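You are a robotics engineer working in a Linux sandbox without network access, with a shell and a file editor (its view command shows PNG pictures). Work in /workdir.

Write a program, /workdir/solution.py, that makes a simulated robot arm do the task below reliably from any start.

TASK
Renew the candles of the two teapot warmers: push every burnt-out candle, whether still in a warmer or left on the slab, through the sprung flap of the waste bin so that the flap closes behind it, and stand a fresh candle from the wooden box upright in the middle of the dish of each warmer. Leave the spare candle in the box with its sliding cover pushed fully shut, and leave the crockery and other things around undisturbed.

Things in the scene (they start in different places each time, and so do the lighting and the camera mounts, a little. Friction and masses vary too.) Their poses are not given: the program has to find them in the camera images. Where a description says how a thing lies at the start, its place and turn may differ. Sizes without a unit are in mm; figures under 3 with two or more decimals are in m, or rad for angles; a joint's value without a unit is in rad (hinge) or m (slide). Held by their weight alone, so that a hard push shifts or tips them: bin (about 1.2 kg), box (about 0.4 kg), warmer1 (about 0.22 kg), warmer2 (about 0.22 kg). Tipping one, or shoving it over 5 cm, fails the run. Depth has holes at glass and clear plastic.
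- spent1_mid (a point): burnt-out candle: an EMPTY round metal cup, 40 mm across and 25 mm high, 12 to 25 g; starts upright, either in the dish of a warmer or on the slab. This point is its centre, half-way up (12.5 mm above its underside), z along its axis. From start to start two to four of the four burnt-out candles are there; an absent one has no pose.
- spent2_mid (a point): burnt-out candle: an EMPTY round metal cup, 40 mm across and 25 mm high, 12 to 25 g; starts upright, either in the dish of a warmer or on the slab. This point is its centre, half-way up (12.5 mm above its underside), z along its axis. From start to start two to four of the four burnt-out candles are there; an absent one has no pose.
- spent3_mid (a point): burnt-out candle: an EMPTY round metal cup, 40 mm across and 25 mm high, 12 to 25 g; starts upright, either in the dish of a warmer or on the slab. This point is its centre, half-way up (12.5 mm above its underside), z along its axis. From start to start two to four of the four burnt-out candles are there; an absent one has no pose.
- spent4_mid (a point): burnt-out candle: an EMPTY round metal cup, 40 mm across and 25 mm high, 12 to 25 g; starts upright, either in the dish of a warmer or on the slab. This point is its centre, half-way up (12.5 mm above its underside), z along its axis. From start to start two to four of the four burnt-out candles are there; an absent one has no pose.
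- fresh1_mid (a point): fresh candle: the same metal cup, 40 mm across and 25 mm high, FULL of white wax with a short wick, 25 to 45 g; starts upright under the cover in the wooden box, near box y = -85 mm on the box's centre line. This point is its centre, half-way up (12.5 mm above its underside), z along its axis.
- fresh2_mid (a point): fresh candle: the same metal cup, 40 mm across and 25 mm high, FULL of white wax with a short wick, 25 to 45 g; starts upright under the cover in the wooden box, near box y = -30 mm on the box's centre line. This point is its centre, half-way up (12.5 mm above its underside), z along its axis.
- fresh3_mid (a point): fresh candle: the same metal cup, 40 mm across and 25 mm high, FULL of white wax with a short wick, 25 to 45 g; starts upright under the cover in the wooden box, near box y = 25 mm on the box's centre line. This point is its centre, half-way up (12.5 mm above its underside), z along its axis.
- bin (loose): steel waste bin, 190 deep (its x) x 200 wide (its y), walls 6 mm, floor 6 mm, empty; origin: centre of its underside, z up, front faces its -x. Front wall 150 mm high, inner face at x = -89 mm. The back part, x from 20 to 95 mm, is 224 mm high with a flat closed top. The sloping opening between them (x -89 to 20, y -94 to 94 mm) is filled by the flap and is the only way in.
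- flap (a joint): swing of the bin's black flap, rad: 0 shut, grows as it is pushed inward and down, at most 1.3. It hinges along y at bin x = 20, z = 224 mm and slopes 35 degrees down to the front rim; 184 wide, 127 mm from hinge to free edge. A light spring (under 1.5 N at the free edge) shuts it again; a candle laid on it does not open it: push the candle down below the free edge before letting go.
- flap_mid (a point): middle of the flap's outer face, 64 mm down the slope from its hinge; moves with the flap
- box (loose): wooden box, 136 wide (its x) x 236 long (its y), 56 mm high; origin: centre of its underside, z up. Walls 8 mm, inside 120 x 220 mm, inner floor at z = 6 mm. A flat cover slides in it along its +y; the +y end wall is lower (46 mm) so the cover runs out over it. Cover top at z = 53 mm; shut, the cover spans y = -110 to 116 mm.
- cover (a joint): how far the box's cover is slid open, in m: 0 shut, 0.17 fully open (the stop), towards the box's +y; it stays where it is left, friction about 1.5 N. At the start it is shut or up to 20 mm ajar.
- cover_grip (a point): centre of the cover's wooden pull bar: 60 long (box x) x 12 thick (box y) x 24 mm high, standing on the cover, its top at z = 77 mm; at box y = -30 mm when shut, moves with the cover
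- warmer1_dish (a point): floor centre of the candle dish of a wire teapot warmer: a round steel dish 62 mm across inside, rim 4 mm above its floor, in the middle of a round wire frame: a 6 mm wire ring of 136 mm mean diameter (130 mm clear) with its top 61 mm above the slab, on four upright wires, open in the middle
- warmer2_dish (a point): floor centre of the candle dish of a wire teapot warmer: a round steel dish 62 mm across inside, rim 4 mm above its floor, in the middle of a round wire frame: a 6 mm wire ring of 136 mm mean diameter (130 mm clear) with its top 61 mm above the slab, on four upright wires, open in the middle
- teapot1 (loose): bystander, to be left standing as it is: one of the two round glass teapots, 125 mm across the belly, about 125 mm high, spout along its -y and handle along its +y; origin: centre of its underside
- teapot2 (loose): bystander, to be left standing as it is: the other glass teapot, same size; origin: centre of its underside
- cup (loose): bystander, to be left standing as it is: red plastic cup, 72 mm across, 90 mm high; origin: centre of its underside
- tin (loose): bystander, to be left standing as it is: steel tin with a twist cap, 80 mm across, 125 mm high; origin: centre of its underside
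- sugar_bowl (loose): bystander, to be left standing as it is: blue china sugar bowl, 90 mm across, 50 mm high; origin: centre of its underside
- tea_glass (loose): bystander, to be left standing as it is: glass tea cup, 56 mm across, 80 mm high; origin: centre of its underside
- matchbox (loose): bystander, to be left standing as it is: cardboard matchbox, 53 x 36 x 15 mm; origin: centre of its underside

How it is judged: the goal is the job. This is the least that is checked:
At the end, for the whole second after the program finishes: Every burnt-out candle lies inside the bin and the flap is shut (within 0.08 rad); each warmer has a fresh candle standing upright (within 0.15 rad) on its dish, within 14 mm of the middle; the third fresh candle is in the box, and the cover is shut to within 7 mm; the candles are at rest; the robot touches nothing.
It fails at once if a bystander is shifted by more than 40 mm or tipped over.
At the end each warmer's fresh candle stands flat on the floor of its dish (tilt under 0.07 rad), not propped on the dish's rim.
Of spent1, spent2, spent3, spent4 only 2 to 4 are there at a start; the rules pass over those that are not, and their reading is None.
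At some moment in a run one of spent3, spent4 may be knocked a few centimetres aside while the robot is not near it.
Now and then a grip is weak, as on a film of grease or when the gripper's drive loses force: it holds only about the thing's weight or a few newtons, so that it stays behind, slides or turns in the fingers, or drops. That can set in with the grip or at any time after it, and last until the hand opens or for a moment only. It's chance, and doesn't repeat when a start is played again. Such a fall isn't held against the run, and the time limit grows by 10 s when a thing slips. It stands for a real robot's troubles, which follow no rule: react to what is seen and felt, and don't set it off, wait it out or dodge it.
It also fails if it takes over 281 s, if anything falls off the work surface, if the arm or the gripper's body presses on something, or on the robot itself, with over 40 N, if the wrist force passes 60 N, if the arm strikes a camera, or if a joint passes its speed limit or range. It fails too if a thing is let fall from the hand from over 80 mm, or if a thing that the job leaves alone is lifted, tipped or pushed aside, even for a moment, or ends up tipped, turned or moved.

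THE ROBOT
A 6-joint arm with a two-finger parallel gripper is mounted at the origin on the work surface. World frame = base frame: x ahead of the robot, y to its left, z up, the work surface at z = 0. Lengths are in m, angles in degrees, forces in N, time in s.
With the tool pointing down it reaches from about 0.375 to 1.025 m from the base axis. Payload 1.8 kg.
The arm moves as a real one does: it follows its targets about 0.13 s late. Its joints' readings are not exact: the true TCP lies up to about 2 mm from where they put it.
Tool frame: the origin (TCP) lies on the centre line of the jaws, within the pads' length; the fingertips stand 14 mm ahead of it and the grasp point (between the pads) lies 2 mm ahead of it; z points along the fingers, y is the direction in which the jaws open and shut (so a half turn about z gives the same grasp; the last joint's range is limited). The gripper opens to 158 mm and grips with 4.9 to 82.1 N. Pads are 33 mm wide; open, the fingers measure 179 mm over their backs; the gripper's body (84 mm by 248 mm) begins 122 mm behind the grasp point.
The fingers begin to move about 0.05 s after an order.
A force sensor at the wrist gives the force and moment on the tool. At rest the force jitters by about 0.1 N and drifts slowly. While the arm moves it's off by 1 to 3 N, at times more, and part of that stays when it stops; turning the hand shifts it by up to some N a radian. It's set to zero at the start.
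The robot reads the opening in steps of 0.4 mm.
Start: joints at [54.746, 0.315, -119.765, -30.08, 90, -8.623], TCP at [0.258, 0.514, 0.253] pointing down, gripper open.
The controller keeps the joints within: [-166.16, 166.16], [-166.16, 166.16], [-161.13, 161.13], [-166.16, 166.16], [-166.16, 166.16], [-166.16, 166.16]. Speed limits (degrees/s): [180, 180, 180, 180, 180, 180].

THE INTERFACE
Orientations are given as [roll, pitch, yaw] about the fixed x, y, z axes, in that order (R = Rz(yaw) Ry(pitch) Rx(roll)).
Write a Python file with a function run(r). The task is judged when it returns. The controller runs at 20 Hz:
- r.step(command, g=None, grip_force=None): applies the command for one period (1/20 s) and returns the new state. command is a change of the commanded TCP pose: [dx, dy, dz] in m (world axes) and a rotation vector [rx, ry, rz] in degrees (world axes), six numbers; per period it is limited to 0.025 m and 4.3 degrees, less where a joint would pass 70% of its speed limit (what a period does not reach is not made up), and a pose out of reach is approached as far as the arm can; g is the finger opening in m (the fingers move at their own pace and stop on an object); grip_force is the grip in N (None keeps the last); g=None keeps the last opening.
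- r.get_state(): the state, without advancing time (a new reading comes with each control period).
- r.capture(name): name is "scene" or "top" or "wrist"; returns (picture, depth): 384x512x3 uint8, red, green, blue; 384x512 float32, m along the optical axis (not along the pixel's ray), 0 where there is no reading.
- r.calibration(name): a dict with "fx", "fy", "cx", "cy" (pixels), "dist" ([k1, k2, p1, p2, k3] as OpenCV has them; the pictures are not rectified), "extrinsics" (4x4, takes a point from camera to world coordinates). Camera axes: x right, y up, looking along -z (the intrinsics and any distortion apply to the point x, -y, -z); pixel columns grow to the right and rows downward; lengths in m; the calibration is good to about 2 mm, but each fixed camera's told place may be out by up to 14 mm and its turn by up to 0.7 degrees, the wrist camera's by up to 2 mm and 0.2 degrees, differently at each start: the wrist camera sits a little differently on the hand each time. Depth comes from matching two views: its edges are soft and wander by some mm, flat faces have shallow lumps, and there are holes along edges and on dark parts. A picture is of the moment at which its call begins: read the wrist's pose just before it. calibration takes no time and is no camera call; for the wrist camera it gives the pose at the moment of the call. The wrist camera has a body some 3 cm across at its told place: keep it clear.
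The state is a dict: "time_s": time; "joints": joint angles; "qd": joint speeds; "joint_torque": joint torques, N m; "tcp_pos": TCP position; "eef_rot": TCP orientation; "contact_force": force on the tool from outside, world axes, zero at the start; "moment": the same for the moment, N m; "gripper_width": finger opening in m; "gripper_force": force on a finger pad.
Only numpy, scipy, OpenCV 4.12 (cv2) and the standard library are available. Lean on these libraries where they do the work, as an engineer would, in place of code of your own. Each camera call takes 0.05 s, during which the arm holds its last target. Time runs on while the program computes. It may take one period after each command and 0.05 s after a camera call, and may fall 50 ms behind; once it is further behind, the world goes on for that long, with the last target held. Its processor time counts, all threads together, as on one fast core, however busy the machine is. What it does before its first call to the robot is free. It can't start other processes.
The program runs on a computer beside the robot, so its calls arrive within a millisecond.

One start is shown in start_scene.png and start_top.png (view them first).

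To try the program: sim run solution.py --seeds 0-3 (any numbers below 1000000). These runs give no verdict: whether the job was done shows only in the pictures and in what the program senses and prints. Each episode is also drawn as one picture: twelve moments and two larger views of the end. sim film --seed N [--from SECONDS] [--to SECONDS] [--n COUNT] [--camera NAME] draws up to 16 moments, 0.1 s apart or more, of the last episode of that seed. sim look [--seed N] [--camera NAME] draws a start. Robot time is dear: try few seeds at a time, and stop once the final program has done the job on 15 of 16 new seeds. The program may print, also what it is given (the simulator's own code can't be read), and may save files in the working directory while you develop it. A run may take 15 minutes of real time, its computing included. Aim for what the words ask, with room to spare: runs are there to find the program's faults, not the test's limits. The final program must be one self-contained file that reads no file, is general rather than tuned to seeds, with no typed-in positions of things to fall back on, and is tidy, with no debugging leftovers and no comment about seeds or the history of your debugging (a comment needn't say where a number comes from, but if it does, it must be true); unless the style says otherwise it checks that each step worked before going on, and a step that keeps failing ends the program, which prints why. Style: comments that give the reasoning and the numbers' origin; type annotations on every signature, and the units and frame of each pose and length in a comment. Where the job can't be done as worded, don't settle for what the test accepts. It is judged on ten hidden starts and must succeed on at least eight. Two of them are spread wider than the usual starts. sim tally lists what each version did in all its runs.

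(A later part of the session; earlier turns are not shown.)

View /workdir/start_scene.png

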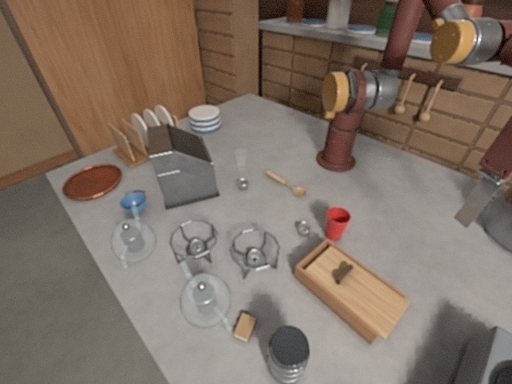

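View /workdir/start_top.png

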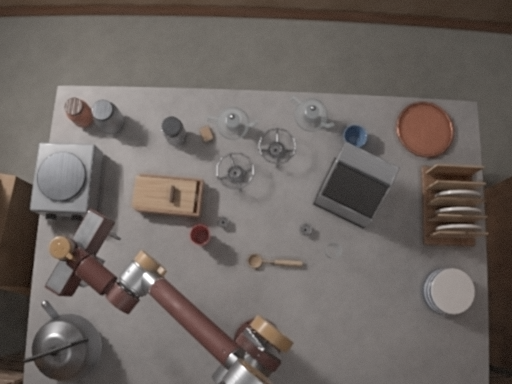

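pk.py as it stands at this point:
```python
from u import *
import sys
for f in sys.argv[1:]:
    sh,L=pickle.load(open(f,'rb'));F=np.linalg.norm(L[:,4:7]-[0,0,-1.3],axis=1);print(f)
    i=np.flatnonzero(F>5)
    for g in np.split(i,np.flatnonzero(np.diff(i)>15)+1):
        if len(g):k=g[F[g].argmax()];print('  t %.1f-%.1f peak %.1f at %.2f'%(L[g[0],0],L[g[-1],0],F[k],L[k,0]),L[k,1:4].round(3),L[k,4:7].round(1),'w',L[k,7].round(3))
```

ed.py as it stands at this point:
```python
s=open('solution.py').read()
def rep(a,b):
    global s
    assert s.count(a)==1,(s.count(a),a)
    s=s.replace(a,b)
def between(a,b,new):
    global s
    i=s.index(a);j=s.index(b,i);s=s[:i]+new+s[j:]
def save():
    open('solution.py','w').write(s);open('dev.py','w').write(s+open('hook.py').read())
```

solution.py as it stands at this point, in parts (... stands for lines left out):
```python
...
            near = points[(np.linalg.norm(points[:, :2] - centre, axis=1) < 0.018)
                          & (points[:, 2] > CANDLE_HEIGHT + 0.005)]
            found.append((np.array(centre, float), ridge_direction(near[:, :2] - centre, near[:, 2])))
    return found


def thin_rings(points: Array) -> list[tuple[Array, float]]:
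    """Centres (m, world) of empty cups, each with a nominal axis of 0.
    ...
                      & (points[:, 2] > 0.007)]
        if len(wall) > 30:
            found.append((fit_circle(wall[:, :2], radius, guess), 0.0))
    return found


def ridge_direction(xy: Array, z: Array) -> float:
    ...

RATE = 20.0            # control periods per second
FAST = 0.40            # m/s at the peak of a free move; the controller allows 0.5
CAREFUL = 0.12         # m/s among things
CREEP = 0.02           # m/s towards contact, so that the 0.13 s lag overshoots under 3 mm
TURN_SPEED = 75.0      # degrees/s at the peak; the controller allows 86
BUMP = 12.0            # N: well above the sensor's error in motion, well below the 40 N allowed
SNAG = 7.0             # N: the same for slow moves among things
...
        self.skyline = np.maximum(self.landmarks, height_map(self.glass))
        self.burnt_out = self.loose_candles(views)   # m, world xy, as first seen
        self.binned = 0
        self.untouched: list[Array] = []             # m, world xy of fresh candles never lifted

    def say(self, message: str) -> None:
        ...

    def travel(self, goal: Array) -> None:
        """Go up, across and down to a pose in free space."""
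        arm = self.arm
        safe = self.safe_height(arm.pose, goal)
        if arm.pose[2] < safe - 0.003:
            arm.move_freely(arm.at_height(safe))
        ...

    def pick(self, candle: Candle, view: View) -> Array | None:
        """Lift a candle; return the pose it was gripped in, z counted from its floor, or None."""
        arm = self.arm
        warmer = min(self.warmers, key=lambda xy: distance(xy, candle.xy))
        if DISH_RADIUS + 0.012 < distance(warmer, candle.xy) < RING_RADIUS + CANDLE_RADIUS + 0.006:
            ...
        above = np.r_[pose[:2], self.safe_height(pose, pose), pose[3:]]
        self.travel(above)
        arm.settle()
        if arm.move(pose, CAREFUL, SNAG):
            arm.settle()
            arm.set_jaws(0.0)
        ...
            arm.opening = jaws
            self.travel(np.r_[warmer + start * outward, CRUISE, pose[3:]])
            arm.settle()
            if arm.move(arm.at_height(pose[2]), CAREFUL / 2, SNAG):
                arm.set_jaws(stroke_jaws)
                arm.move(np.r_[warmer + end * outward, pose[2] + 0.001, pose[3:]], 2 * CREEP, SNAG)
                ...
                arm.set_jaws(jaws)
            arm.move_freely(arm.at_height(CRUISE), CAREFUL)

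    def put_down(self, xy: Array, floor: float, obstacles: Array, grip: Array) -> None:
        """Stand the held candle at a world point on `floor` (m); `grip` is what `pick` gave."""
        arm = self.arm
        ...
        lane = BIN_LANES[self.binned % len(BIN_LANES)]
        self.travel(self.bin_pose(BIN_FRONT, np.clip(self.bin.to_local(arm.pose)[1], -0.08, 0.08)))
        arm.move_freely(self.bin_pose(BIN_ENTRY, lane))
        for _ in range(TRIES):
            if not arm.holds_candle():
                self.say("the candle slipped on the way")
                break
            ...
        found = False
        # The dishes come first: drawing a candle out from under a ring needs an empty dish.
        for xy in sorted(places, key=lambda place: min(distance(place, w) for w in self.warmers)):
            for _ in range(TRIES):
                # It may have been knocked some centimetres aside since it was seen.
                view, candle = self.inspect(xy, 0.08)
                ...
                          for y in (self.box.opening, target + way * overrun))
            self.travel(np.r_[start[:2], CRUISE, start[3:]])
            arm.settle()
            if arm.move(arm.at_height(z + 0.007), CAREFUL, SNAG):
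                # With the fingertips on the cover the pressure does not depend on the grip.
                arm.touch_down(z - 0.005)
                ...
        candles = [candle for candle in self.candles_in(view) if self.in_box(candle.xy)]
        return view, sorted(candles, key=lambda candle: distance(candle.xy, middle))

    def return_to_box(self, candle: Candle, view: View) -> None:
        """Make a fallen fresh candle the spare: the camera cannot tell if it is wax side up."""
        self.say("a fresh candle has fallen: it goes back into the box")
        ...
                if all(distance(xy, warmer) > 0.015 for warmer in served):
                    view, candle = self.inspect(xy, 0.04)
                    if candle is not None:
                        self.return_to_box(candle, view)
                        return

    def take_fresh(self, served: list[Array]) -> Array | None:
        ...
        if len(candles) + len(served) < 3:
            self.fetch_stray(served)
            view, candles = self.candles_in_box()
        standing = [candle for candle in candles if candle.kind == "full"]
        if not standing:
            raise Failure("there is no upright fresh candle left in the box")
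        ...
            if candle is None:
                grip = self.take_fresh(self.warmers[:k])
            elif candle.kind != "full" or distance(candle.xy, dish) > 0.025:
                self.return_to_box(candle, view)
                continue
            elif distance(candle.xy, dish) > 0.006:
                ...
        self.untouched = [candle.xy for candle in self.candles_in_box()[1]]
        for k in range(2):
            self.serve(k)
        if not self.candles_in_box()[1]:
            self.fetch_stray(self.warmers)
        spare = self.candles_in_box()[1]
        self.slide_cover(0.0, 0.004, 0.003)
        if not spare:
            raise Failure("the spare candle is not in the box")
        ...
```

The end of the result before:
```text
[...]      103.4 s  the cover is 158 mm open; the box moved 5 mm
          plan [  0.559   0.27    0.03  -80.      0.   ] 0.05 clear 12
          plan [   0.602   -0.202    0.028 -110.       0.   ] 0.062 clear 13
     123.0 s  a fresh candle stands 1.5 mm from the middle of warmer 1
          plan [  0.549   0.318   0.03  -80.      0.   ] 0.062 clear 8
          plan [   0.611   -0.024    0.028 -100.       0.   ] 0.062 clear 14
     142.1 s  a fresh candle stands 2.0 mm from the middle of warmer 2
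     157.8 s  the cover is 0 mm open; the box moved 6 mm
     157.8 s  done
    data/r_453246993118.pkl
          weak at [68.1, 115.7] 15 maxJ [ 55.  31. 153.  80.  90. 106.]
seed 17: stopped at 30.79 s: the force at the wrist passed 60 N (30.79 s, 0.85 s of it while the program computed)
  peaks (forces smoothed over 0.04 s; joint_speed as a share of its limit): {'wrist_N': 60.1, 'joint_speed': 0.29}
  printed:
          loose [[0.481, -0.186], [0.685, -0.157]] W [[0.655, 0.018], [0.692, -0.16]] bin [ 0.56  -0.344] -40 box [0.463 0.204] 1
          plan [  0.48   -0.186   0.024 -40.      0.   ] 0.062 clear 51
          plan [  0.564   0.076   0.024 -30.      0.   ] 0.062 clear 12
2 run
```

```bash
cd /workdir; sim film --seed 17 --from 29.6 --to 30.8 --n 8 --camera wrist; python3 pk.py data/r_453246993118.pkl
```

```bash
cd /workdir; cp $(ls -t pics/part_*_17.png | head -1) pics/a.png
```

View /workdir/pics/a.png

```text
picture: /workdir/pics/part_4_17.png
data/r_453246993118.pkl
  t 26.4-26.7 peak 10.6 at 26.44 [0.519 0.022 0.024] [-2.7  0.5  9. ] w 0.04
  t 95.8-96.3 peak 13.2 at 95.88 [0.549 0.284 0.069] [-5.3 -1.5 10.7] w 0.034
  t 97.8-100.8 peak 12.9 at 99.83 [0.542 0.394 0.071] [-5.6 -2.7 10. ] w 0.012
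  t 119.4-119.9 peak 9.7 at 119.47 [ 0.604 -0.202  0.034] [-2.3  0.9  8.1] w 0.039
  t 138.2-138.8 peak 11.0 at 138.28 [ 0.613 -0.025  0.028] [-2.3  0.3  9.5] w 0.04
  t 149.0-149.6 peak 7.7 at 149.34 [0.544 0.426 0.069] [-3.  -0.8  5.8] w 0.034
  t 151.3-155.4 peak 14.1 at 152.14 [0.546 0.419 0.071] [-4.9  0.7 11.9] w 0.012
```

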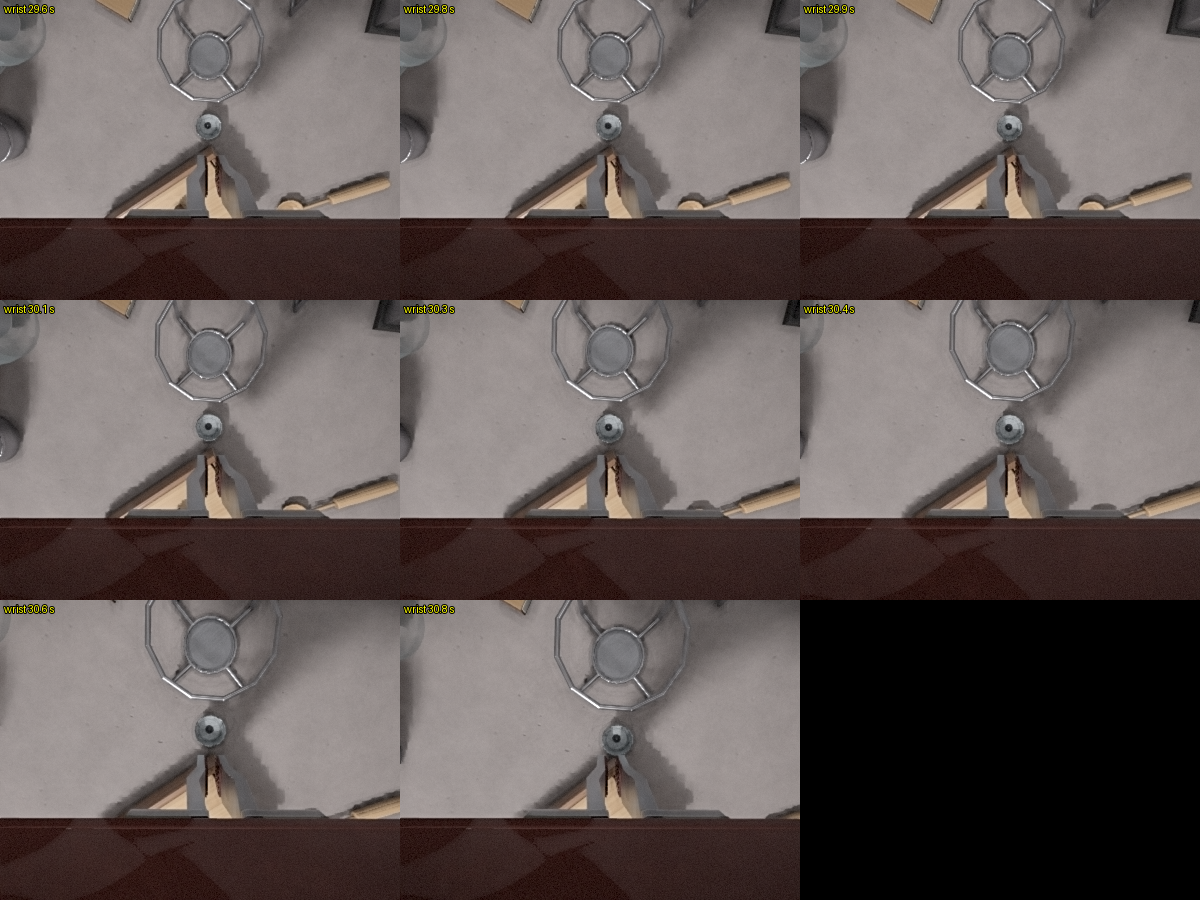

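```bash
cd /workdir; python3 - <<'E'
from ed import *
rep("CAREFUL = 0.12         # m/s among things\n","CAREFUL = 0.12         # m/s among things\nPROBING = 0.055        # m/s for fingers going down between things: at 0.1 a hit passes 60 N\n")
rep("arm.move(pose, CAREFUL, SNAG)","arm.move(pose, PROBING, SNAG)")
rep("arm.at_height(pose[2]), CAREFUL / 2, SNAG","arm.at_height(pose[2]), PROBING, SNAG")
rep("arm.at_height(z + 0.007), CAREFUL, SNAG","arm.at_height(z + 0.007), PROBING, SNAG")
rep('''        arm = self.arm
        warmer = min(self.warmers, key=lambda xy: distance(xy, candle.xy))
        if DISH_RADIUS + 0.012 < distance(warmer, candle.xy) < RING_RADIUS + CANDLE_RADIUS + 0.006:
            self.draw_out(candle, view, warmer)
            return None
''','''        arm = self.arm
''')
rep('''    def put_down(''','''    def lift(self, candle: Candle, view: View) -> Array | None:
        """Pick a candle up wherever it lies, trying again if need be; None if it gets away."""
        for _ in range(TRIES):
            warmer = min(self.warmers, key=lambda xy: distance(xy, candle.xy))
            if DISH_RADIUS + 0.012 < distance(warmer, candle.xy) < RING_RADIUS + CANDLE_RADIUS + 0.006:
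                self.draw_out(candle, view, warmer)
            elif (grip := self.pick(candle, view)) is not None:
                return grip
            view, candle = self.inspect(candle.xy, STRAY)
            if candle is None:
                return None
        raise Failure(f"the candle at {np.round(candle.xy, 3)} cannot be picked up")

    def put_down(''')
rep("TRIES = 4 ","STRAY = 0.09           # m: how far a candle is sought from where it was; knocks move it some cm\nTRIES = 4 ")
between("            for _ in range(TRIES):\n                # It may have been knocked","        return found\n\n    def clear",'''            view, candle = self.inspect(xy, STRAY)
            if candle is not None:
                found = True
                if self.lift(candle, view) is not None:
                    self.discard()
''')
between("    def return_to_box","        standing = [",'''    def put_away(self, candle: Candle, view: View) -> None:
        """Bin an empty cup, or make a fallen fresh candle the spare.

        The camera cannot tell wax from a cup's bright underside, so a fresh candle that has fallen
        is not trusted to be the right way up.
        """
        if candle.kind == "empty":
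            if self.lift(candle, view) is not None:
                self.discard()
            return
        self.say("a fresh candle has fallen: it goes back into the box")
        box_view, others = self.candles_in_box()
        spots = [self.box.frame.to_world(0.0, y) for y in (-0.030, -0.078, 0.020)]
        spot = max(spots, key=lambda xy: min([distance(xy, c.xy) for c in others], default=1.0))
        grip = self.lift(candle, view)
        if grip is not None:
            self.put_down(spot, BOX_FLOOR, self.obstacles(box_view), grip)

    def fetch_stray(self, served: list[Array]) -> bool:
        """Put away a candle outside the box and the `served` warmers (world xy, m), if one is seen."""
        for stations in (SWEEP, SURVEY):
            for xy in self.loose_candles(self.survey(stations)):
                if all(distance(xy, warmer) > 0.015 for warmer in served):
                    view, candle = self.inspect(xy, 0.04)
                    if candle is not None:
                        self.put_away(candle, view)
                        return True
        return False

    def take_stock(self, served: list[Array]) -> tuple[View, list[Candle]]:
        """As `candles_in_box`, after fetching back any that is neither there nor in `served`."""
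        view, candles = self.candles_in_box()
        for _ in range(TRIES):
            if len(candles) + len(served) >= self.fresh_count:
                break
            if not self.fetch_stray(served):
                self.say("a fresh candle is not to be found")
                self.fresh_count -= 1
            view, candles = self.candles_in_box()
        return view, candles

    def take_fresh(self, served: list[Array]) -> Array | None:
        """Lift a fresh candle out of the box, as `pick`; `served` as in `take_stock`."""
        view, candles = self.take_stock(served)
''')
rep("                self.return_to_box(candle, view)\n","                self.put_away(candle, view)\n")
rep('''        if not self.candles_in_box()[1]:
            self.fetch_stray(self.warmers)
        spare = self.candles_in_box()[1]
''','''        spare = self.take_stock(self.warmers)[1]
''')
rep("        self.untouched: list","        self.fresh_count = 3                         # less any that have been lost for good\n        self.untouched: list")
save()
E
cat solution.py; awk 'length>100' solution.py | wc -l
```

```text
"""Renew the candles of two teapot warmers.

The wrist camera surveys the slab and looks again from straight above before each action: the
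fixed cameras' depth is too coarse for a 25 mm cup. Burnt-out candles go through the bin's flap,
the box is opened, a fresh candle is stood in each warmer and the box is shut. Every step is
checked by touch or by sight and tried again if it did not work.

Conventions: lengths in m, angles in degrees, forces in N, times in s. Positions are in the world
frame (z = 0 on the slab) unless a comment names another. A "pose" is the TCP's
[x, y, z, yaw, tilt]: the tool points down, its x axis (the camera's side) heads along yaw, and a
positive tilt swings the fingertips towards that heading, about the jaws' axis.
"""
from dataclasses import dataclass
from typing import Any, Callable

import cv2
import numpy as np
from scipy import ndimage
from scipy.optimize import least_squares
from scipy.spatial.transform import Rotation
from scipy.stats import theilslopes

Array = np.ndarray

# Sizes from the task description, m; box and bin figures are in their own frames.
CANDLE_RADIUS = 0.020
CANDLE_HEIGHT = 0.025
RING_RADIUS = 0.068            # centre line of a warmer's top wire
RING_TOP = 0.061
DISH_RADIUS = 0.031
BIN_HALF = np.array([0.095, 0.100])
BIN_TOP = 0.224
HINGE_X = 0.020
FLAP_SLOPE = np.tan(np.radians(35.0))
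BOX_HALF = np.array([0.068, 0.118])
BOX_TOP = 0.056
BOX_FLOOR = 0.006
COVER_TOP = 0.053
BAR_SHUT_Y = -0.030
BAR_TOP = 0.077
BAR_HALF_THICKNESS = 0.006
GLASS_TOP = 0.125              # the teapots, the tallest glass
FINGERTIP = 0.014              # ahead of the TCP
BODY_FACE = 0.120              # behind the TCP

DISH_FLOOR = 0.0045            # m above the slab, measured in wrist depth pictures
TALL = 0.049                   # m: above a candle lying in the box (0.046), below the cover (0.053)

# Height maps: square cells over the arm's reach ahead of the base, indexed [x, y].
CELL = 0.002
MAP_ORIGIN = np.array([0.10, -0.80])
MAP_SHAPE = (500, 800)


class Failure(Exception):
    """A step cannot be done; the message says why."""


# ---------------------------------------------------------------------------------- geometry

def heading(angle: float) -> Array:
    """Horizontal unit vector at `angle` degrees from the world's x axis."""
    return np.array([np.cos(np.radians(angle)), np.sin(np.radians(angle))])


def bearing(xy: Array) -> float:
    """Direction of a horizontal vector, degrees from the world's x axis."""
    return float(np.degrees(np.arctan2(xy[1], xy[0])))


def distance(a: Array, b: Array) -> float:
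    """Horizontal distance between two points, m."""
    return float(np.linalg.norm(a[:2] - b[:2]))


def nearest_turn(angle: float, reference: float, period: float = 360.0) -> float:
    """`angle` plus the multiple of `period` that brings it nearest to `reference`, degrees."""
    return reference + (angle - reference + period / 2) % period - period / 2


def tool_rotation(yaw: float, tilt: float) -> Rotation:
    """Tool-to-world rotation for a pose's yaw and tilt, degrees."""
    return Rotation.from_euler("xyz", [180.0, -tilt, yaw], degrees=True)


@dataclass
class Frame:
    """The frame of a thing standing on the slab."""
    xy: Array    # origin, m, world
    yaw: float   # its x axis, degrees from the world's

    def axes(self) -> Array:
        """Rows: the frame's x and y axes in the world."""
        return np.array([heading(self.yaw), heading(self.yaw + 90.0)])

    def to_world(self, x: float, y: float) -> Array:
        """World xy of a point given in this frame, m."""
        return self.xy + np.array([x, y]) @ self.axes()

    def to_local(self, points: Array) -> Array:
        """This frame's xy of world points, m."""
        return (points[..., :2] - self.xy) @ self.axes().T


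def cell_of(points: Array) -> tuple[Array, Array]:
    """Map indices of world points (m); points off the map fall on its border."""
    index = np.floor((points[..., :2] - MAP_ORIGIN) / CELL).astype(int)
    return np.clip(index[..., 0], 0, MAP_SHAPE[0] - 1), np.clip(index[..., 1], 0, MAP_SHAPE[1] - 1)


def cell_centres(mask: Array) -> Array:
    """World xy (m) of the cells set in a map mask."""
    return MAP_ORIGIN + (np.argwhere(mask) + 0.5) * CELL


def within(xy: Array, radius: float) -> Array:
    """Map mask of the cells within `radius` m of a world point."""
    row, column = cell_of(xy)
    mask = np.zeros(MAP_SHAPE, np.uint8)
    return cv2.circle(mask, (int(column), int(row)), round(radius / CELL), 1, cv2.FILLED) > 0


def footprint(frame: Frame, low: Array, high: Array) -> Array:
    """Map mask of the rectangle between two corners given in `frame`, m."""
    corners = np.array([frame.to_world(x, y) for x, y in
                        (low, (high[0], low[1]), high, (low[0], high[1]))])
    polygon = np.stack(cell_of(corners)[::-1], -1).astype(np.int32)
    return cv2.fillConvexPoly(np.zeros(MAP_SHAPE, np.uint8), polygon, 1) > 0


def disc(radius: float) -> Array:
    """Round structuring element for maps; radius in m."""
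    size = 2 * round(radius / CELL) + 1
    return cv2.getStructuringElement(cv2.MORPH_ELLIPSE, (size, size))


def morph(mask: Array, operation: int, radius: float) -> Array:
    """An OpenCV morphological operation on a map mask with a disc of `radius` m."""
    return cv2.morphologyEx(mask.astype(np.uint8), operation, disc(radius)) > 0


def height_map(points: Array) -> Array:
    """Highest point (m) in each cell; 0 where there is none."""
    heights = np.zeros(MAP_SHAPE, np.float32)
    np.maximum.at(heights, cell_of(points), points[:, 2].astype(np.float32))
    return heights


def clusters(points: Array, gap: float, least: int) -> list[Array]:
    """Indices of groups of at least `least` points lying more than about `gap` m apart in xy."""
    cells = cell_of(points)
    mask = np.zeros(MAP_SHAPE, bool)
    mask[cells] = True
    labels = ndimage.label(morph(mask, cv2.MORPH_DILATE, gap / 2))[0][cells]
    return [np.flatnonzero(labels == k) for k in np.flatnonzero(np.bincount(labels) >= least)]


def fit_circle(xy: Array, radius: float, guess: Array) -> Array:
    """Centre (m, world) of the circle of known radius through the points, ignoring strays."""
    return least_squares(lambda c: np.linalg.norm(xy - c, axis=1) - radius, guess,
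                         loss="cauchy", f_scale=0.002).x


def fit_plane(points: Array, band: float) -> Array:
    """[a, b, c] of z = a x + b y + c (m), refitted to the points within `band` m of it."""
    design = np.c_[points[:, :2], np.ones(len(points))]
    keep = np.ones(len(points), bool)
    for _ in range(3):
        plane = np.linalg.lstsq(design[keep], points[keep, 2], rcond=None)[0]
        keep = np.abs(design @ plane - points[:, 2]) < band
    return plane


def extent(values: Array) -> Array:
    """Lowest and highest value, without the outer 0.5 % that soft depth edges scatter."""
    return np.percentile(values, [0.5, 99.5])


# -------------------------------------------------------------------------------- perception

class View:
    """One wrist picture as world points, with the hand cut out and the slab levelled to z = 0."""

    def __init__(self, state: dict, calibration: dict, picture: Array, depth: Array) -> None:
        self.camera = np.asarray(calibration["extrinsics"])   # camera to world, m
        self.depth = depth                                    # m along the optical axis
        self.lens = np.array([[calibration["fx"], 0.0, calibration["cx"]],
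                              [0.0, calibration["fy"], calibration["cy"]], [0.0, 0.0, 1.0]])
        rows, columns = np.indices(depth.shape, dtype=np.float32)
        pixels = np.stack([columns, rows], -1).reshape(-1, 1, 2)
        rays = cv2.undistortPoints(pixels, self.lens, np.asarray(calibration["dist"]))
        rays = rays.reshape(*depth.shape, 2)
        in_camera = np.stack([rays[..., 0], -rays[..., 1], -np.ones_like(depth)], -1)
        world = (in_camera * depth[..., None]) @ self.camera[:3, :3].T + self.camera[:3, 3]
        rotation = Rotation.from_euler("xyz", state["eef_rot"], degrees=True).as_matrix()
        tool = (world - state["tcp_pos"]) @ rotation          # m, tool frame
        valid = depth > 0

        # The hand is whatever lies in a box round the fingers or behind the body's face; five
        # more pixels take in its blurred outline.
        fingers = ((np.abs(tool[..., 0]) < 0.03) & (tool[..., 2] < FINGERTIP + 0.012)
                   & (np.abs(tool[..., 1]) < state["gripper_width"] / 2 + 0.03))
        body = (tool[..., 2] < 0.015 - BODY_FACE) & (np.abs(tool[..., 0]) < 0.05)
        hand = cv2.morphologyEx((valid & (fingers | body)).astype(np.uint8), cv2.MORPH_OPEN,
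                                np.ones((2, 2), np.uint8))
        self.hand = cv2.dilate(hand, np.ones((11, 11), np.uint8)) > 0
        # Glass leaves broad holes; those along edges are only two or three pixels wide.
        self.glass = cv2.morphologyEx((~valid).astype(np.uint8), cv2.MORPH_OPEN,
                                      np.ones((5, 5), np.uint8)) > 0

        # A pixel well behind its nearest neighbour and well before its farthest is a blend of
        # two surfaces and hangs in the air between them.
        block = np.ones((3, 3), np.uint8)
        nearest = cv2.erode(np.where(valid, depth, np.float32(9.0)), block)
        blend = (depth - nearest > 0.010) & (cv2.dilate(depth, block) - depth > 0.010)
        keep = valid & ~self.hand & ~blend & (world[..., 2] > -0.02)
        # Within three pixels of something tall, what lies behind it reads too high.
        tall = (valid & (world[..., 2] > TALL)).astype(np.uint8)
        self.fringe = cv2.dilate(tall, cv2.getStructuringElement(cv2.MORPH_ELLIPSE, (7, 7)))[keep] > 0
        self.points = world[keep]                             # m, world
        colours = picture[keep].astype(np.float32)

        # The slab is known to be z = 0, which takes out the camera's mounting error in height.
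        slab = np.abs(self.points[:, 2]) < 0.008
        if slab.sum() < 2000:
            raise Failure("the wrist camera does not see the slab")
        plane = fit_plane(self.points[slab][::20], 0.002)
        self.points[:, 2] -= self.points[:, :2] @ plane[:2] + plane[2]
        # The slab is grey, so dividing by its colour takes out the colour of the light.
        self.colours = colours / np.median(colours[slab][::20], axis=0)
        self.heights = height_map(self.points)

    def sees(self, points: Array) -> tuple[Array, Array]:
        """For world points (m): which are seen to be free space, and which fall in a glass hole."""
        local = (points - self.camera[:3, 3]) @ self.camera[:3, :3] * [1.0, -1.0, -1.0]
        # The lens distorts by under two pixels, which does not matter for an obstacle.
        pixel = local[:, :2] / np.maximum(local[:, 2:], 0.01) * np.diag(self.lens)[:2]
        column, row = np.rint(pixel + self.lens[:2, 2]).astype(int).T
        height, width = self.depth.shape
        shown = (row >= 0) & (row < height) & (column >= 0) & (column < width)
        at = np.clip(row, 0, height - 1), np.clip(column, 0, width - 1)
        shown &= ~self.hand[at]
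        return shown & (self.depth[at] > local[:, 2]), shown & self.glass[at]


def find_glass(views: list[View]) -> Array:
    """World points (m) that may be glass: in a depth hole in some view and seen free in none."""
    spacing = 2 * CELL
    xy = MAP_ORIGIN + (np.indices(np.array(MAP_SHAPE) // 2).reshape(2, -1).T + 0.5) * spacing
    layers = []
    for level in np.linspace(0.025, GLASS_TOP, 6):
        points = np.c_[xy, np.full(len(xy), level)]
        in_hole = np.zeros(len(points), bool)
        for view in views:
            free, hole = view.sees(points - [0.0, 0.0, 0.010])   # the middle of a 20 mm layer
            points, in_hole = points[~free], (in_hole | hole)[~free]
        layers.append(points[in_hole])
    return np.vstack(layers)


def find_warmers(points: Array) -> list[Array]:
    """World xy (m) of wire rings: a circle of points at ring height with nothing inside it."""
    heights = height_map(points)
    wire = morph(np.abs(heights - (RING_TOP - 0.005)) < 0.010, cv2.MORPH_DILATE, CELL)
    reach = round(RING_RADIUS / CELL) + 2
    radius = np.hypot(*(np.indices((2 * reach + 1,) * 2) - reach)) * CELL
    circle = (np.abs(radius - RING_RADIUS + 0.001) < CELL).astype(np.float32)
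    inside = (radius < RING_RADIUS - 0.015).astype(np.float32)
    score = (cv2.filter2D(wire.astype(np.float32), -1, circle / circle.sum())
             - 2 * cv2.filter2D((heights > TALL).astype(np.float32), -1, inside / inside.sum()))
    wire_xy = points[np.abs(points[:, 2] - (RING_TOP - 0.004)) < 0.008, :2]
    centres = []
    while score.max() > 0.6:
        guess = cell_centres(score == score.max())[0]
        near = np.abs(np.linalg.norm(wire_xy - guess, axis=1) - RING_RADIUS) < 0.010
        centres.append(fit_circle(wire_xy[near], RING_RADIUS - 0.001, guess))
        score[within(guess, RING_RADIUS)] = 0.0
    return centres


def flap_height(x: Array) -> Array:
    """Height (m) of the shut flap at bin x (m)."""
    return BIN_TOP - (HINGE_X - x) * FLAP_SLOPE


def find_bin(points: Array) -> Frame:
    """The bin's frame: the flap's plane gives its heading and x, the flat top its y."""
    high = points[(points[:, 2] > 0.165) & (points[:, 2] < BIN_TOP + 0.010)]
    for group in sorted(clusters(high, 0.004, 1500), key=len, reverse=True):
        part = high[group]
        top = part[part[:, 2] > BIN_TOP - 0.004]
        # The highest point of each cell well inside the outline leaves out the upright walls.
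        heights = height_map(part)
        inner = morph(morph(heights > 0, cv2.MORPH_CLOSE, 0.004), cv2.MORPH_ERODE, 0.012)
        inner &= (heights > 0) & (heights < BIN_TOP - 0.012)
        if len(top) < 500 or inner.sum() < 300:
            continue
        plane = fit_plane(np.c_[cell_centres(inner), heights[inner]], 0.004)
        if abs(np.linalg.norm(plane[:2]) - FLAP_SLOPE) < 0.1:
            rough = Frame(np.zeros(2), bearing(plane[:2]))
            hinge = (BIN_TOP - plane[2]) / np.linalg.norm(plane[:2])
            middle = extent(rough.to_local(top)[:, 1]).mean()
            return Frame(rough.to_world(hinge - HINGE_X, middle), rough.yaw)
    raise Failure("the bin with its flap shut is not to be seen")


def flap_is_clear(view: View, bin_frame: Frame) -> bool:
    """Whether the lower flap lies in its shut plane, with nothing on it or caught in it."""
    x, y = bin_frame.to_local(view.points).T
    on_flap = (x > -0.080) & (x < -0.020) & (np.abs(y) < 0.080) & (view.points[:, 2] > 0.08)
    if on_flap.sum() < 500:
        return False
    offset = view.points[on_flap, 2] - flap_height(x[on_flap])
    # A swing of 0.08 rad would lower this part of the flap by 8 mm.
    return bool(abs(np.median(offset)) < 0.006 and np.mean(offset > 0.012) < 0.01)


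@dataclass
class Box:
    """The wooden box and its cover."""
< truncated lines 321-861 >
...fted")
            return None
        return grip

    def draw_out(self, candle: Candle, view: View, warmer: Array) -> None:
        """Bring a candle out from under the ring of the warmer at a world point (m).

        The shut fingers push it outwards as far as the ring lets them, which leaves it 80 mm from
        the middle; then the jaws take it by its outer half and drag it clear.
        """
        arm = self.arm
        self.say("a candle is under a warmer's ring: drawing it out")
        radius = distance(candle.xy, warmer)
        outward = (candle.xy - warmer) / radius
        obstacles = self.obstacles(view)
        obstacles[(within(warmer, RING_RADIUS + 0.01) | within(candle.xy, 0.03)) & (obstacles < TALL)] = 0.0
        # Distances of the TCP from the middle, m: the pads reach 16.5 mm to either side of it and
        # the wire spans 63 to 71 mm.
        behind, rake_end, grasp, clear = radius - 0.042, 0.043, max(radius, 0.090), 0.112
        pose, opening = plan_hand(warmer + clear * outward, 0.003, obstacles,
                                  yaw_choices(warmer, bearing(outward), 180.0), (0.0,), arm.pose[3])
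        strokes = [(0.010, 0.010, behind, rake_end)] if behind < rake_end - 0.004 else []
        for jaws, stroke_jaws, start, end in strokes + [(NARROW, 0.0, grasp, clear)]:
            arm.opening = jaws
            self.travel(np.r_[warmer + start * outward, CRUISE, pose[3:]])
            arm.settle()
            if arm.move(arm.at_height(pose[2]), PROBING, SNAG):
                arm.set_jaws(stroke_jaws)
                arm.move(np.r_[warmer + end * outward, pose[2] + 0.001, pose[3:]], 2 * CREEP, SNAG)
                arm.settle()
                arm.set_jaws(jaws)
            arm.move_freely(arm.at_height(CRUISE), CAREFUL)

    def lift(self, candle: Candle, view: View) -> Array | None:
        """Pick a candle up wherever it lies, trying again if need be; None if it gets away."""
        for _ in range(TRIES):
            warmer = min(self.warmers, key=lambda xy: distance(xy, candle.xy))
            if DISH_RADIUS + 0.012 < distance(warmer, candle.xy) < RING_RADIUS + CANDLE_RADIUS + 0.006:
                self.draw_out(candle, view, warmer)
            elif (grip := self.pick(candle, view)) is not None:
                return grip
            view, candle = self.inspect(candle.xy, STRAY)
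            if candle is None:
                return None
        raise Failure(f"the candle at {np.round(candle.xy, 3)} cannot be picked up")

    def put_down(self, xy: Array, floor: float, obstacles: Array, grip: Array) -> None:
        """Stand the held candle at a world point on `floor` (m); `grip` is what `pick` gave."""
        arm = self.arm
        pose, opening = plan_hand(xy, floor, obstacles, yaw_choices(xy), (grip[4],), arm.pose[3])
        above = np.r_[pose[:2], self.safe_height(pose, pose), pose[3:]]
        self.travel(above)
        arm.settle()
        if not arm.holds_candle():
            self.say("the candle slipped on the way")
            return
        # It may have slid down the pads by up to 15 mm, so feel for the floor from above that.
        if arm.move(arm.at_height(floor + grip[2] + 0.018), CAREFUL, SNAG):
            arm.touch_down(floor + grip[2] - 0.004)
        arm.set_jaws(opening)
        arm.move_freely(above, CAREFUL)

    # ---- the bin

    def bin_pose(self, station: tuple[float, float], lane: float) -> Array:
        """Pose at a station's bin x and z and at bin y = `lane` (all m), jaws along the hinge."""
        yaw = nearest_turn(self.bin.yaw, bearing(self.bin.xy))
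        return np.r_[self.bin.to_world(station[0], lane), station[1], yaw, 0.0]

    def look_at_bin(self) -> View:
        """A view of the whole bin from above, with the fingertips 35 mm higher than its top."""
        yaw = nearest_turn(self.bin.yaw, bearing(self.bin.xy))
        return self.look_from_above(self.bin.to_world(-0.02, 0.0), np.array([yaw]), 0.275)

    def push_through_flap(self, lane: float) -> bool:
        """One stroke at bin y = `lane` (m); True if a candle was let go below the flap's edge."""
        arm = self.arm
        arrived = arm.move(self.bin_pose(BIN_RELEASE, lane), CAREFUL)
        arm.settle()
        delivered = arrived and arm.holds_candle()
        if delivered:
            arm.set_jaws(WIDE)
        if arrived:
            arm.move(self.bin_pose(BIN_EXIT, lane), CAREFUL)
        arm.move_freely(self.bin_pose(BIN_ENTRY, lane), 2 * CAREFUL)
        return delivered

    def see_flap_shut(self) -> None:
        """Check that the flap is shut with nothing on it, and measure the bin again."""
        lanes = [0.0, -0.065, 0.065]   # m, bin y
        while not flap_is_clear(view := self.look_at_bin(), self.bin):
            if not lanes:
                raise Failure("the flap does not shut")
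            # A candle left on the flap slides in when bare fingers hold the flap open beside it.
            self.say("the flap is not shut and clear: working it")
            self.arm.set_jaws(0.0)
            self.travel(self.bin_pose(BIN_ENTRY, lanes[-1]))
            self.push_through_flap(lanes.pop())
        self.bin = find_bin(view.points)

    def discard(self) -> None:
        """Put the held candle in the bin; one that is lost on the way is left to the next search."""
        arm = self.arm
        lane = BIN_LANES[self.binned % len(BIN_LANES)]
        self.travel(self.bin_pose(BIN_FRONT, np.clip(self.bin.to_local(arm.pose)[1], -0.08, 0.08)))
        arm.move_freely(self.bin_pose(BIN_ENTRY, lane))
        for _ in range(TRIES):
            if not arm.holds_candle():
                self.say("the candle slipped on the way")
                break
            if self.push_through_flap(lane):
                self.binned += 1
                self.say("a burnt-out candle is in the bin")
                break
        else:
            raise Failure("the candle will not go through the flap")
        self.see_flap_shut()

    def bin_candles_at(self, places: list[Array]) -> bool:
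        """Bin the candles at or near these world points (m); False if none turned out to be there."""
        found = False
        # The dishes come first: drawing a candle out from under a ring needs an empty dish.
        for xy in sorted(places, key=lambda place: min(distance(place, w) for w in self.warmers)):
            view, candle = self.inspect(xy, STRAY)
            if candle is not None:
                found = True
                if self.lift(candle, view) is not None:
                    self.discard()
        return found

    def clear_burnt_out(self) -> None:
        """Bin every candle outside the box, until a search finds no more."""
        self.bin_candles_at(self.burnt_out)
        for _ in range(TRIES):
            if self.bin_candles_at(self.loose_candles(self.survey(SWEEP))):
                continue
            if (self.binned >= len(self.burnt_out)
                    or not self.bin_candles_at(self.loose_candles(self.survey(SURVEY)))):
                return
        raise Failure("a burnt-out candle keeps staying out of the bin")

    # ---- the box

    def box_yaw(self) -> float:
        """The tool yaw (degrees) that has the jaws open along the box's length."""
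        return nearest_turn(self.box.frame.yaw, bearing(self.box.frame.xy), 180.0)

    def look_at_box(self) -> View:
        """Measure the box and its cover again; from 0.19 m it fits the picture when open."""
        view = self.look_from_above(self.box.frame.to_world(0.0, BAR_SHUT_Y),
                                    np.array([self.box_yaw()]), 0.19)
        self.box = find_box(view.points, view.colours, self.box)
        return view

    def slide_cover(self, target: float, overrun: float, tolerance: float) -> None:
        """Slide the cover to within `tolerance` of `target`, aiming `overrun` beyond it; all m.

        The slab holds the box hardly more firmly than the box holds its cover, so the hand presses
        down on the cover all the way: that adds to the first friction and not to the second.
        """
        arm = self.arm
        straddle = 2 * BAR_HALF_THICKNESS + 0.022   # m: 11 mm to spare on each side of the bar
        z = COVER_TOP + FINGERTIP
        arm.opening = straddle
        self.look_at_box()
        way = np.sign(target - self.box.opening)
        for _ in range(TRIES):
            start, end = (np.r_[self.box.frame.to_world(0.0, BAR_SHUT_Y + y), z, self.box_yaw(), 0.0]
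                          for y in (self.box.opening, target + way * overrun))
            self.travel(np.r_[start[:2], CRUISE, start[3:]])
            arm.settle()
            if arm.move(arm.at_height(z + 0.007), PROBING, SNAG):
                # With the fingertips on the cover the pressure does not depend on the grip.
                arm.touch_down(z - 0.005)
                if abs(arm.set_jaws(0.0) - 2 * BAR_HALF_THICKNESS) < 0.004:
                    arm.slide_pressing(end, 0.08, HOLD_DOWN)
                arm.set_jaws(straddle)
            arm.move(arm.at_height(CRUISE), CAREFUL, 2 * HOLD_DOWN + BUMP)
            before = self.box.frame.xy
            self.look_at_box()
            shift = distance(before, self.box.frame.xy)
            self.say(f"the cover is {self.box.opening * 1000:.0f} mm open; "
                     f"the box moved {shift * 1000:.0f} mm")
            if (target - self.box.opening) * way < tolerance:
                return
            if shift > 0.020:
                raise Failure("the box slides along with its cover")
        raise Failure(f"the cover does not slide to {target * 1000:.0f} mm")

    def candles_in_box(self) -> tuple[View, list[Candle]]:
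        """A view of the open box and the candles in it, the one with most room round it first."""
        view = self.look_at_box()
        middle = self.box.frame.to_world(0.0, self.box.opening / 2 - 0.110)
        candles = [candle for candle in self.candles_in(view) if self.in_box(candle.xy)]
        return view, sorted(candles, key=lambda candle: distance(candle.xy, middle))

    def put_away(self, candle: Candle, view: View) -> None:
        """Bin an empty cup, or make a fallen fresh candle the spare.

        The camera cannot tell wax from a cup's bright underside, so a fresh candle that has fallen
        is not trusted to be the right way up.
        """
        if candle.kind == "empty":
            if self.lift(candle, view) is not None:
                self.discard()
            return
        self.say("a fresh candle has fallen: it goes back into the box")
        box_view, others = self.candles_in_box()
        spots = [self.box.frame.to_world(0.0, y) for y in (-0.030, -0.078, 0.020)]
        spot = max(spots, key=lambda xy: min([distance(xy, c.xy) for c in others], default=1.0))
        grip = self.lift(candle, view)
        if grip is not None:
            self.put_down(spot, BOX_FLOOR, self.obstacles(box_view), grip)

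    def fetch_stray(self, served: list[Array]) -> bool:
        """Put away a candle outside the box and the `served` warmers (world xy, m), if one is seen."""
        for stations in (SWEEP, SURVEY):
            for xy in self.loose_candles(self.survey(stations)):
                if all(distance(xy, warmer) > 0.015 for warmer in served):
                    view, candle = self.inspect(xy, 0.04)
                    if candle is not None:
                        self.put_away(candle, view)
                        return True
        return False

    def take_stock(self, served: list[Array]) -> tuple[View, list[Candle]]:
        """As `candles_in_box`, after fetching back any that is neither there nor in `served`."""
        view, candles = self.candles_in_box()
        for _ in range(TRIES):
            if len(candles) + len(served) >= self.fresh_count:
                break
            if not self.fetch_stray(served):
                self.say("a fresh candle is not to be found")
                self.fresh_count -= 1
            view, candles = self.candles_in_box()
        return view, candles

    def take_fresh(self, served: list[Array]) -> Array | None:
        """Lift a fresh candle out of the box, as `pick`; `served` as in `take_stock`."""
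        view, candles = self.take_stock(served)
        standing = [candle for candle in candles if candle.kind == "full"]
        if not standing:
            raise Failure("there is no upright fresh candle left in the box")
        # One that has not left its place is sure to be wax side up.
        candle = max(standing, key=lambda c: any(distance(c.xy, p) < 0.01 for p in self.untouched))
        grip = self.pick(candle, view)
        if grip is not None:
            self.untouched = [xy for xy in self.untouched if distance(xy, candle.xy) > 0.01]
        return grip

    # ---- the warmers

    def serve(self, k: int) -> None:
        """Stand a fresh candle in the middle of warmer `k`, and see that it stands there."""
        for _ in range(2 * TRIES):
            view, candle = self.inspect(self.warmers[k], RING_RADIUS)
            dish = self.warmers[k]
            if candle is None:
                grip = self.take_fresh(self.warmers[:k])
            elif candle.kind != "full" or distance(candle.xy, dish) > 0.025:
                self.put_away(candle, view)
                continue
            elif distance(candle.xy, dish) > 0.006:
                self.say("the fresh candle is off the middle: setting it again")
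                grip = self.pick(candle, view)
            else:
                # The rim is 11 mm from a centred candle, so this one stands flat on the floor.
                self.say(f"a fresh candle stands {distance(candle.xy, dish) * 1000:.1f} mm "
                         f"from the middle of warmer {k + 1}")
                return
            if grip is not None:
                obstacles = self.obstacles(view)
                obstacles[within(dish, RING_RADIUS - 0.012) & (obstacles < TALL)] = 0.0
                self.put_down(dish, DISH_FLOOR, obstacles, grip)
        raise Failure(f"no fresh candle will stand in warmer {k + 1}")

    def do(self) -> None:
        """The whole job. Burnt-out candles go first, so that any found later is a fresh one."""
        self.clear_burnt_out()
        self.slide_cover(COVER_OPEN, 0.0, 0.010)
        self.untouched = [candle.xy for candle in self.candles_in_box()[1]]
        for k in range(2):
            self.serve(k)
        spare = self.take_stock(self.warmers)[1]
        self.slide_cover(0.0, 0.004, 0.003)
        if not spare:
            raise Failure("the spare candle is not in the box")
        if self.binned < len(self.burnt_out):
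            raise Failure("a burnt-out candle is unaccounted for: in the bin, or out of sight")
        self.say("done")


def run(r: Any) -> None:
    """Entry point: do the job on robot `r`, or print why it cannot be done."""
    try:
        Job(r).do()
    except Failure as failure:
        print(f"stopped: {failure}")
10
```

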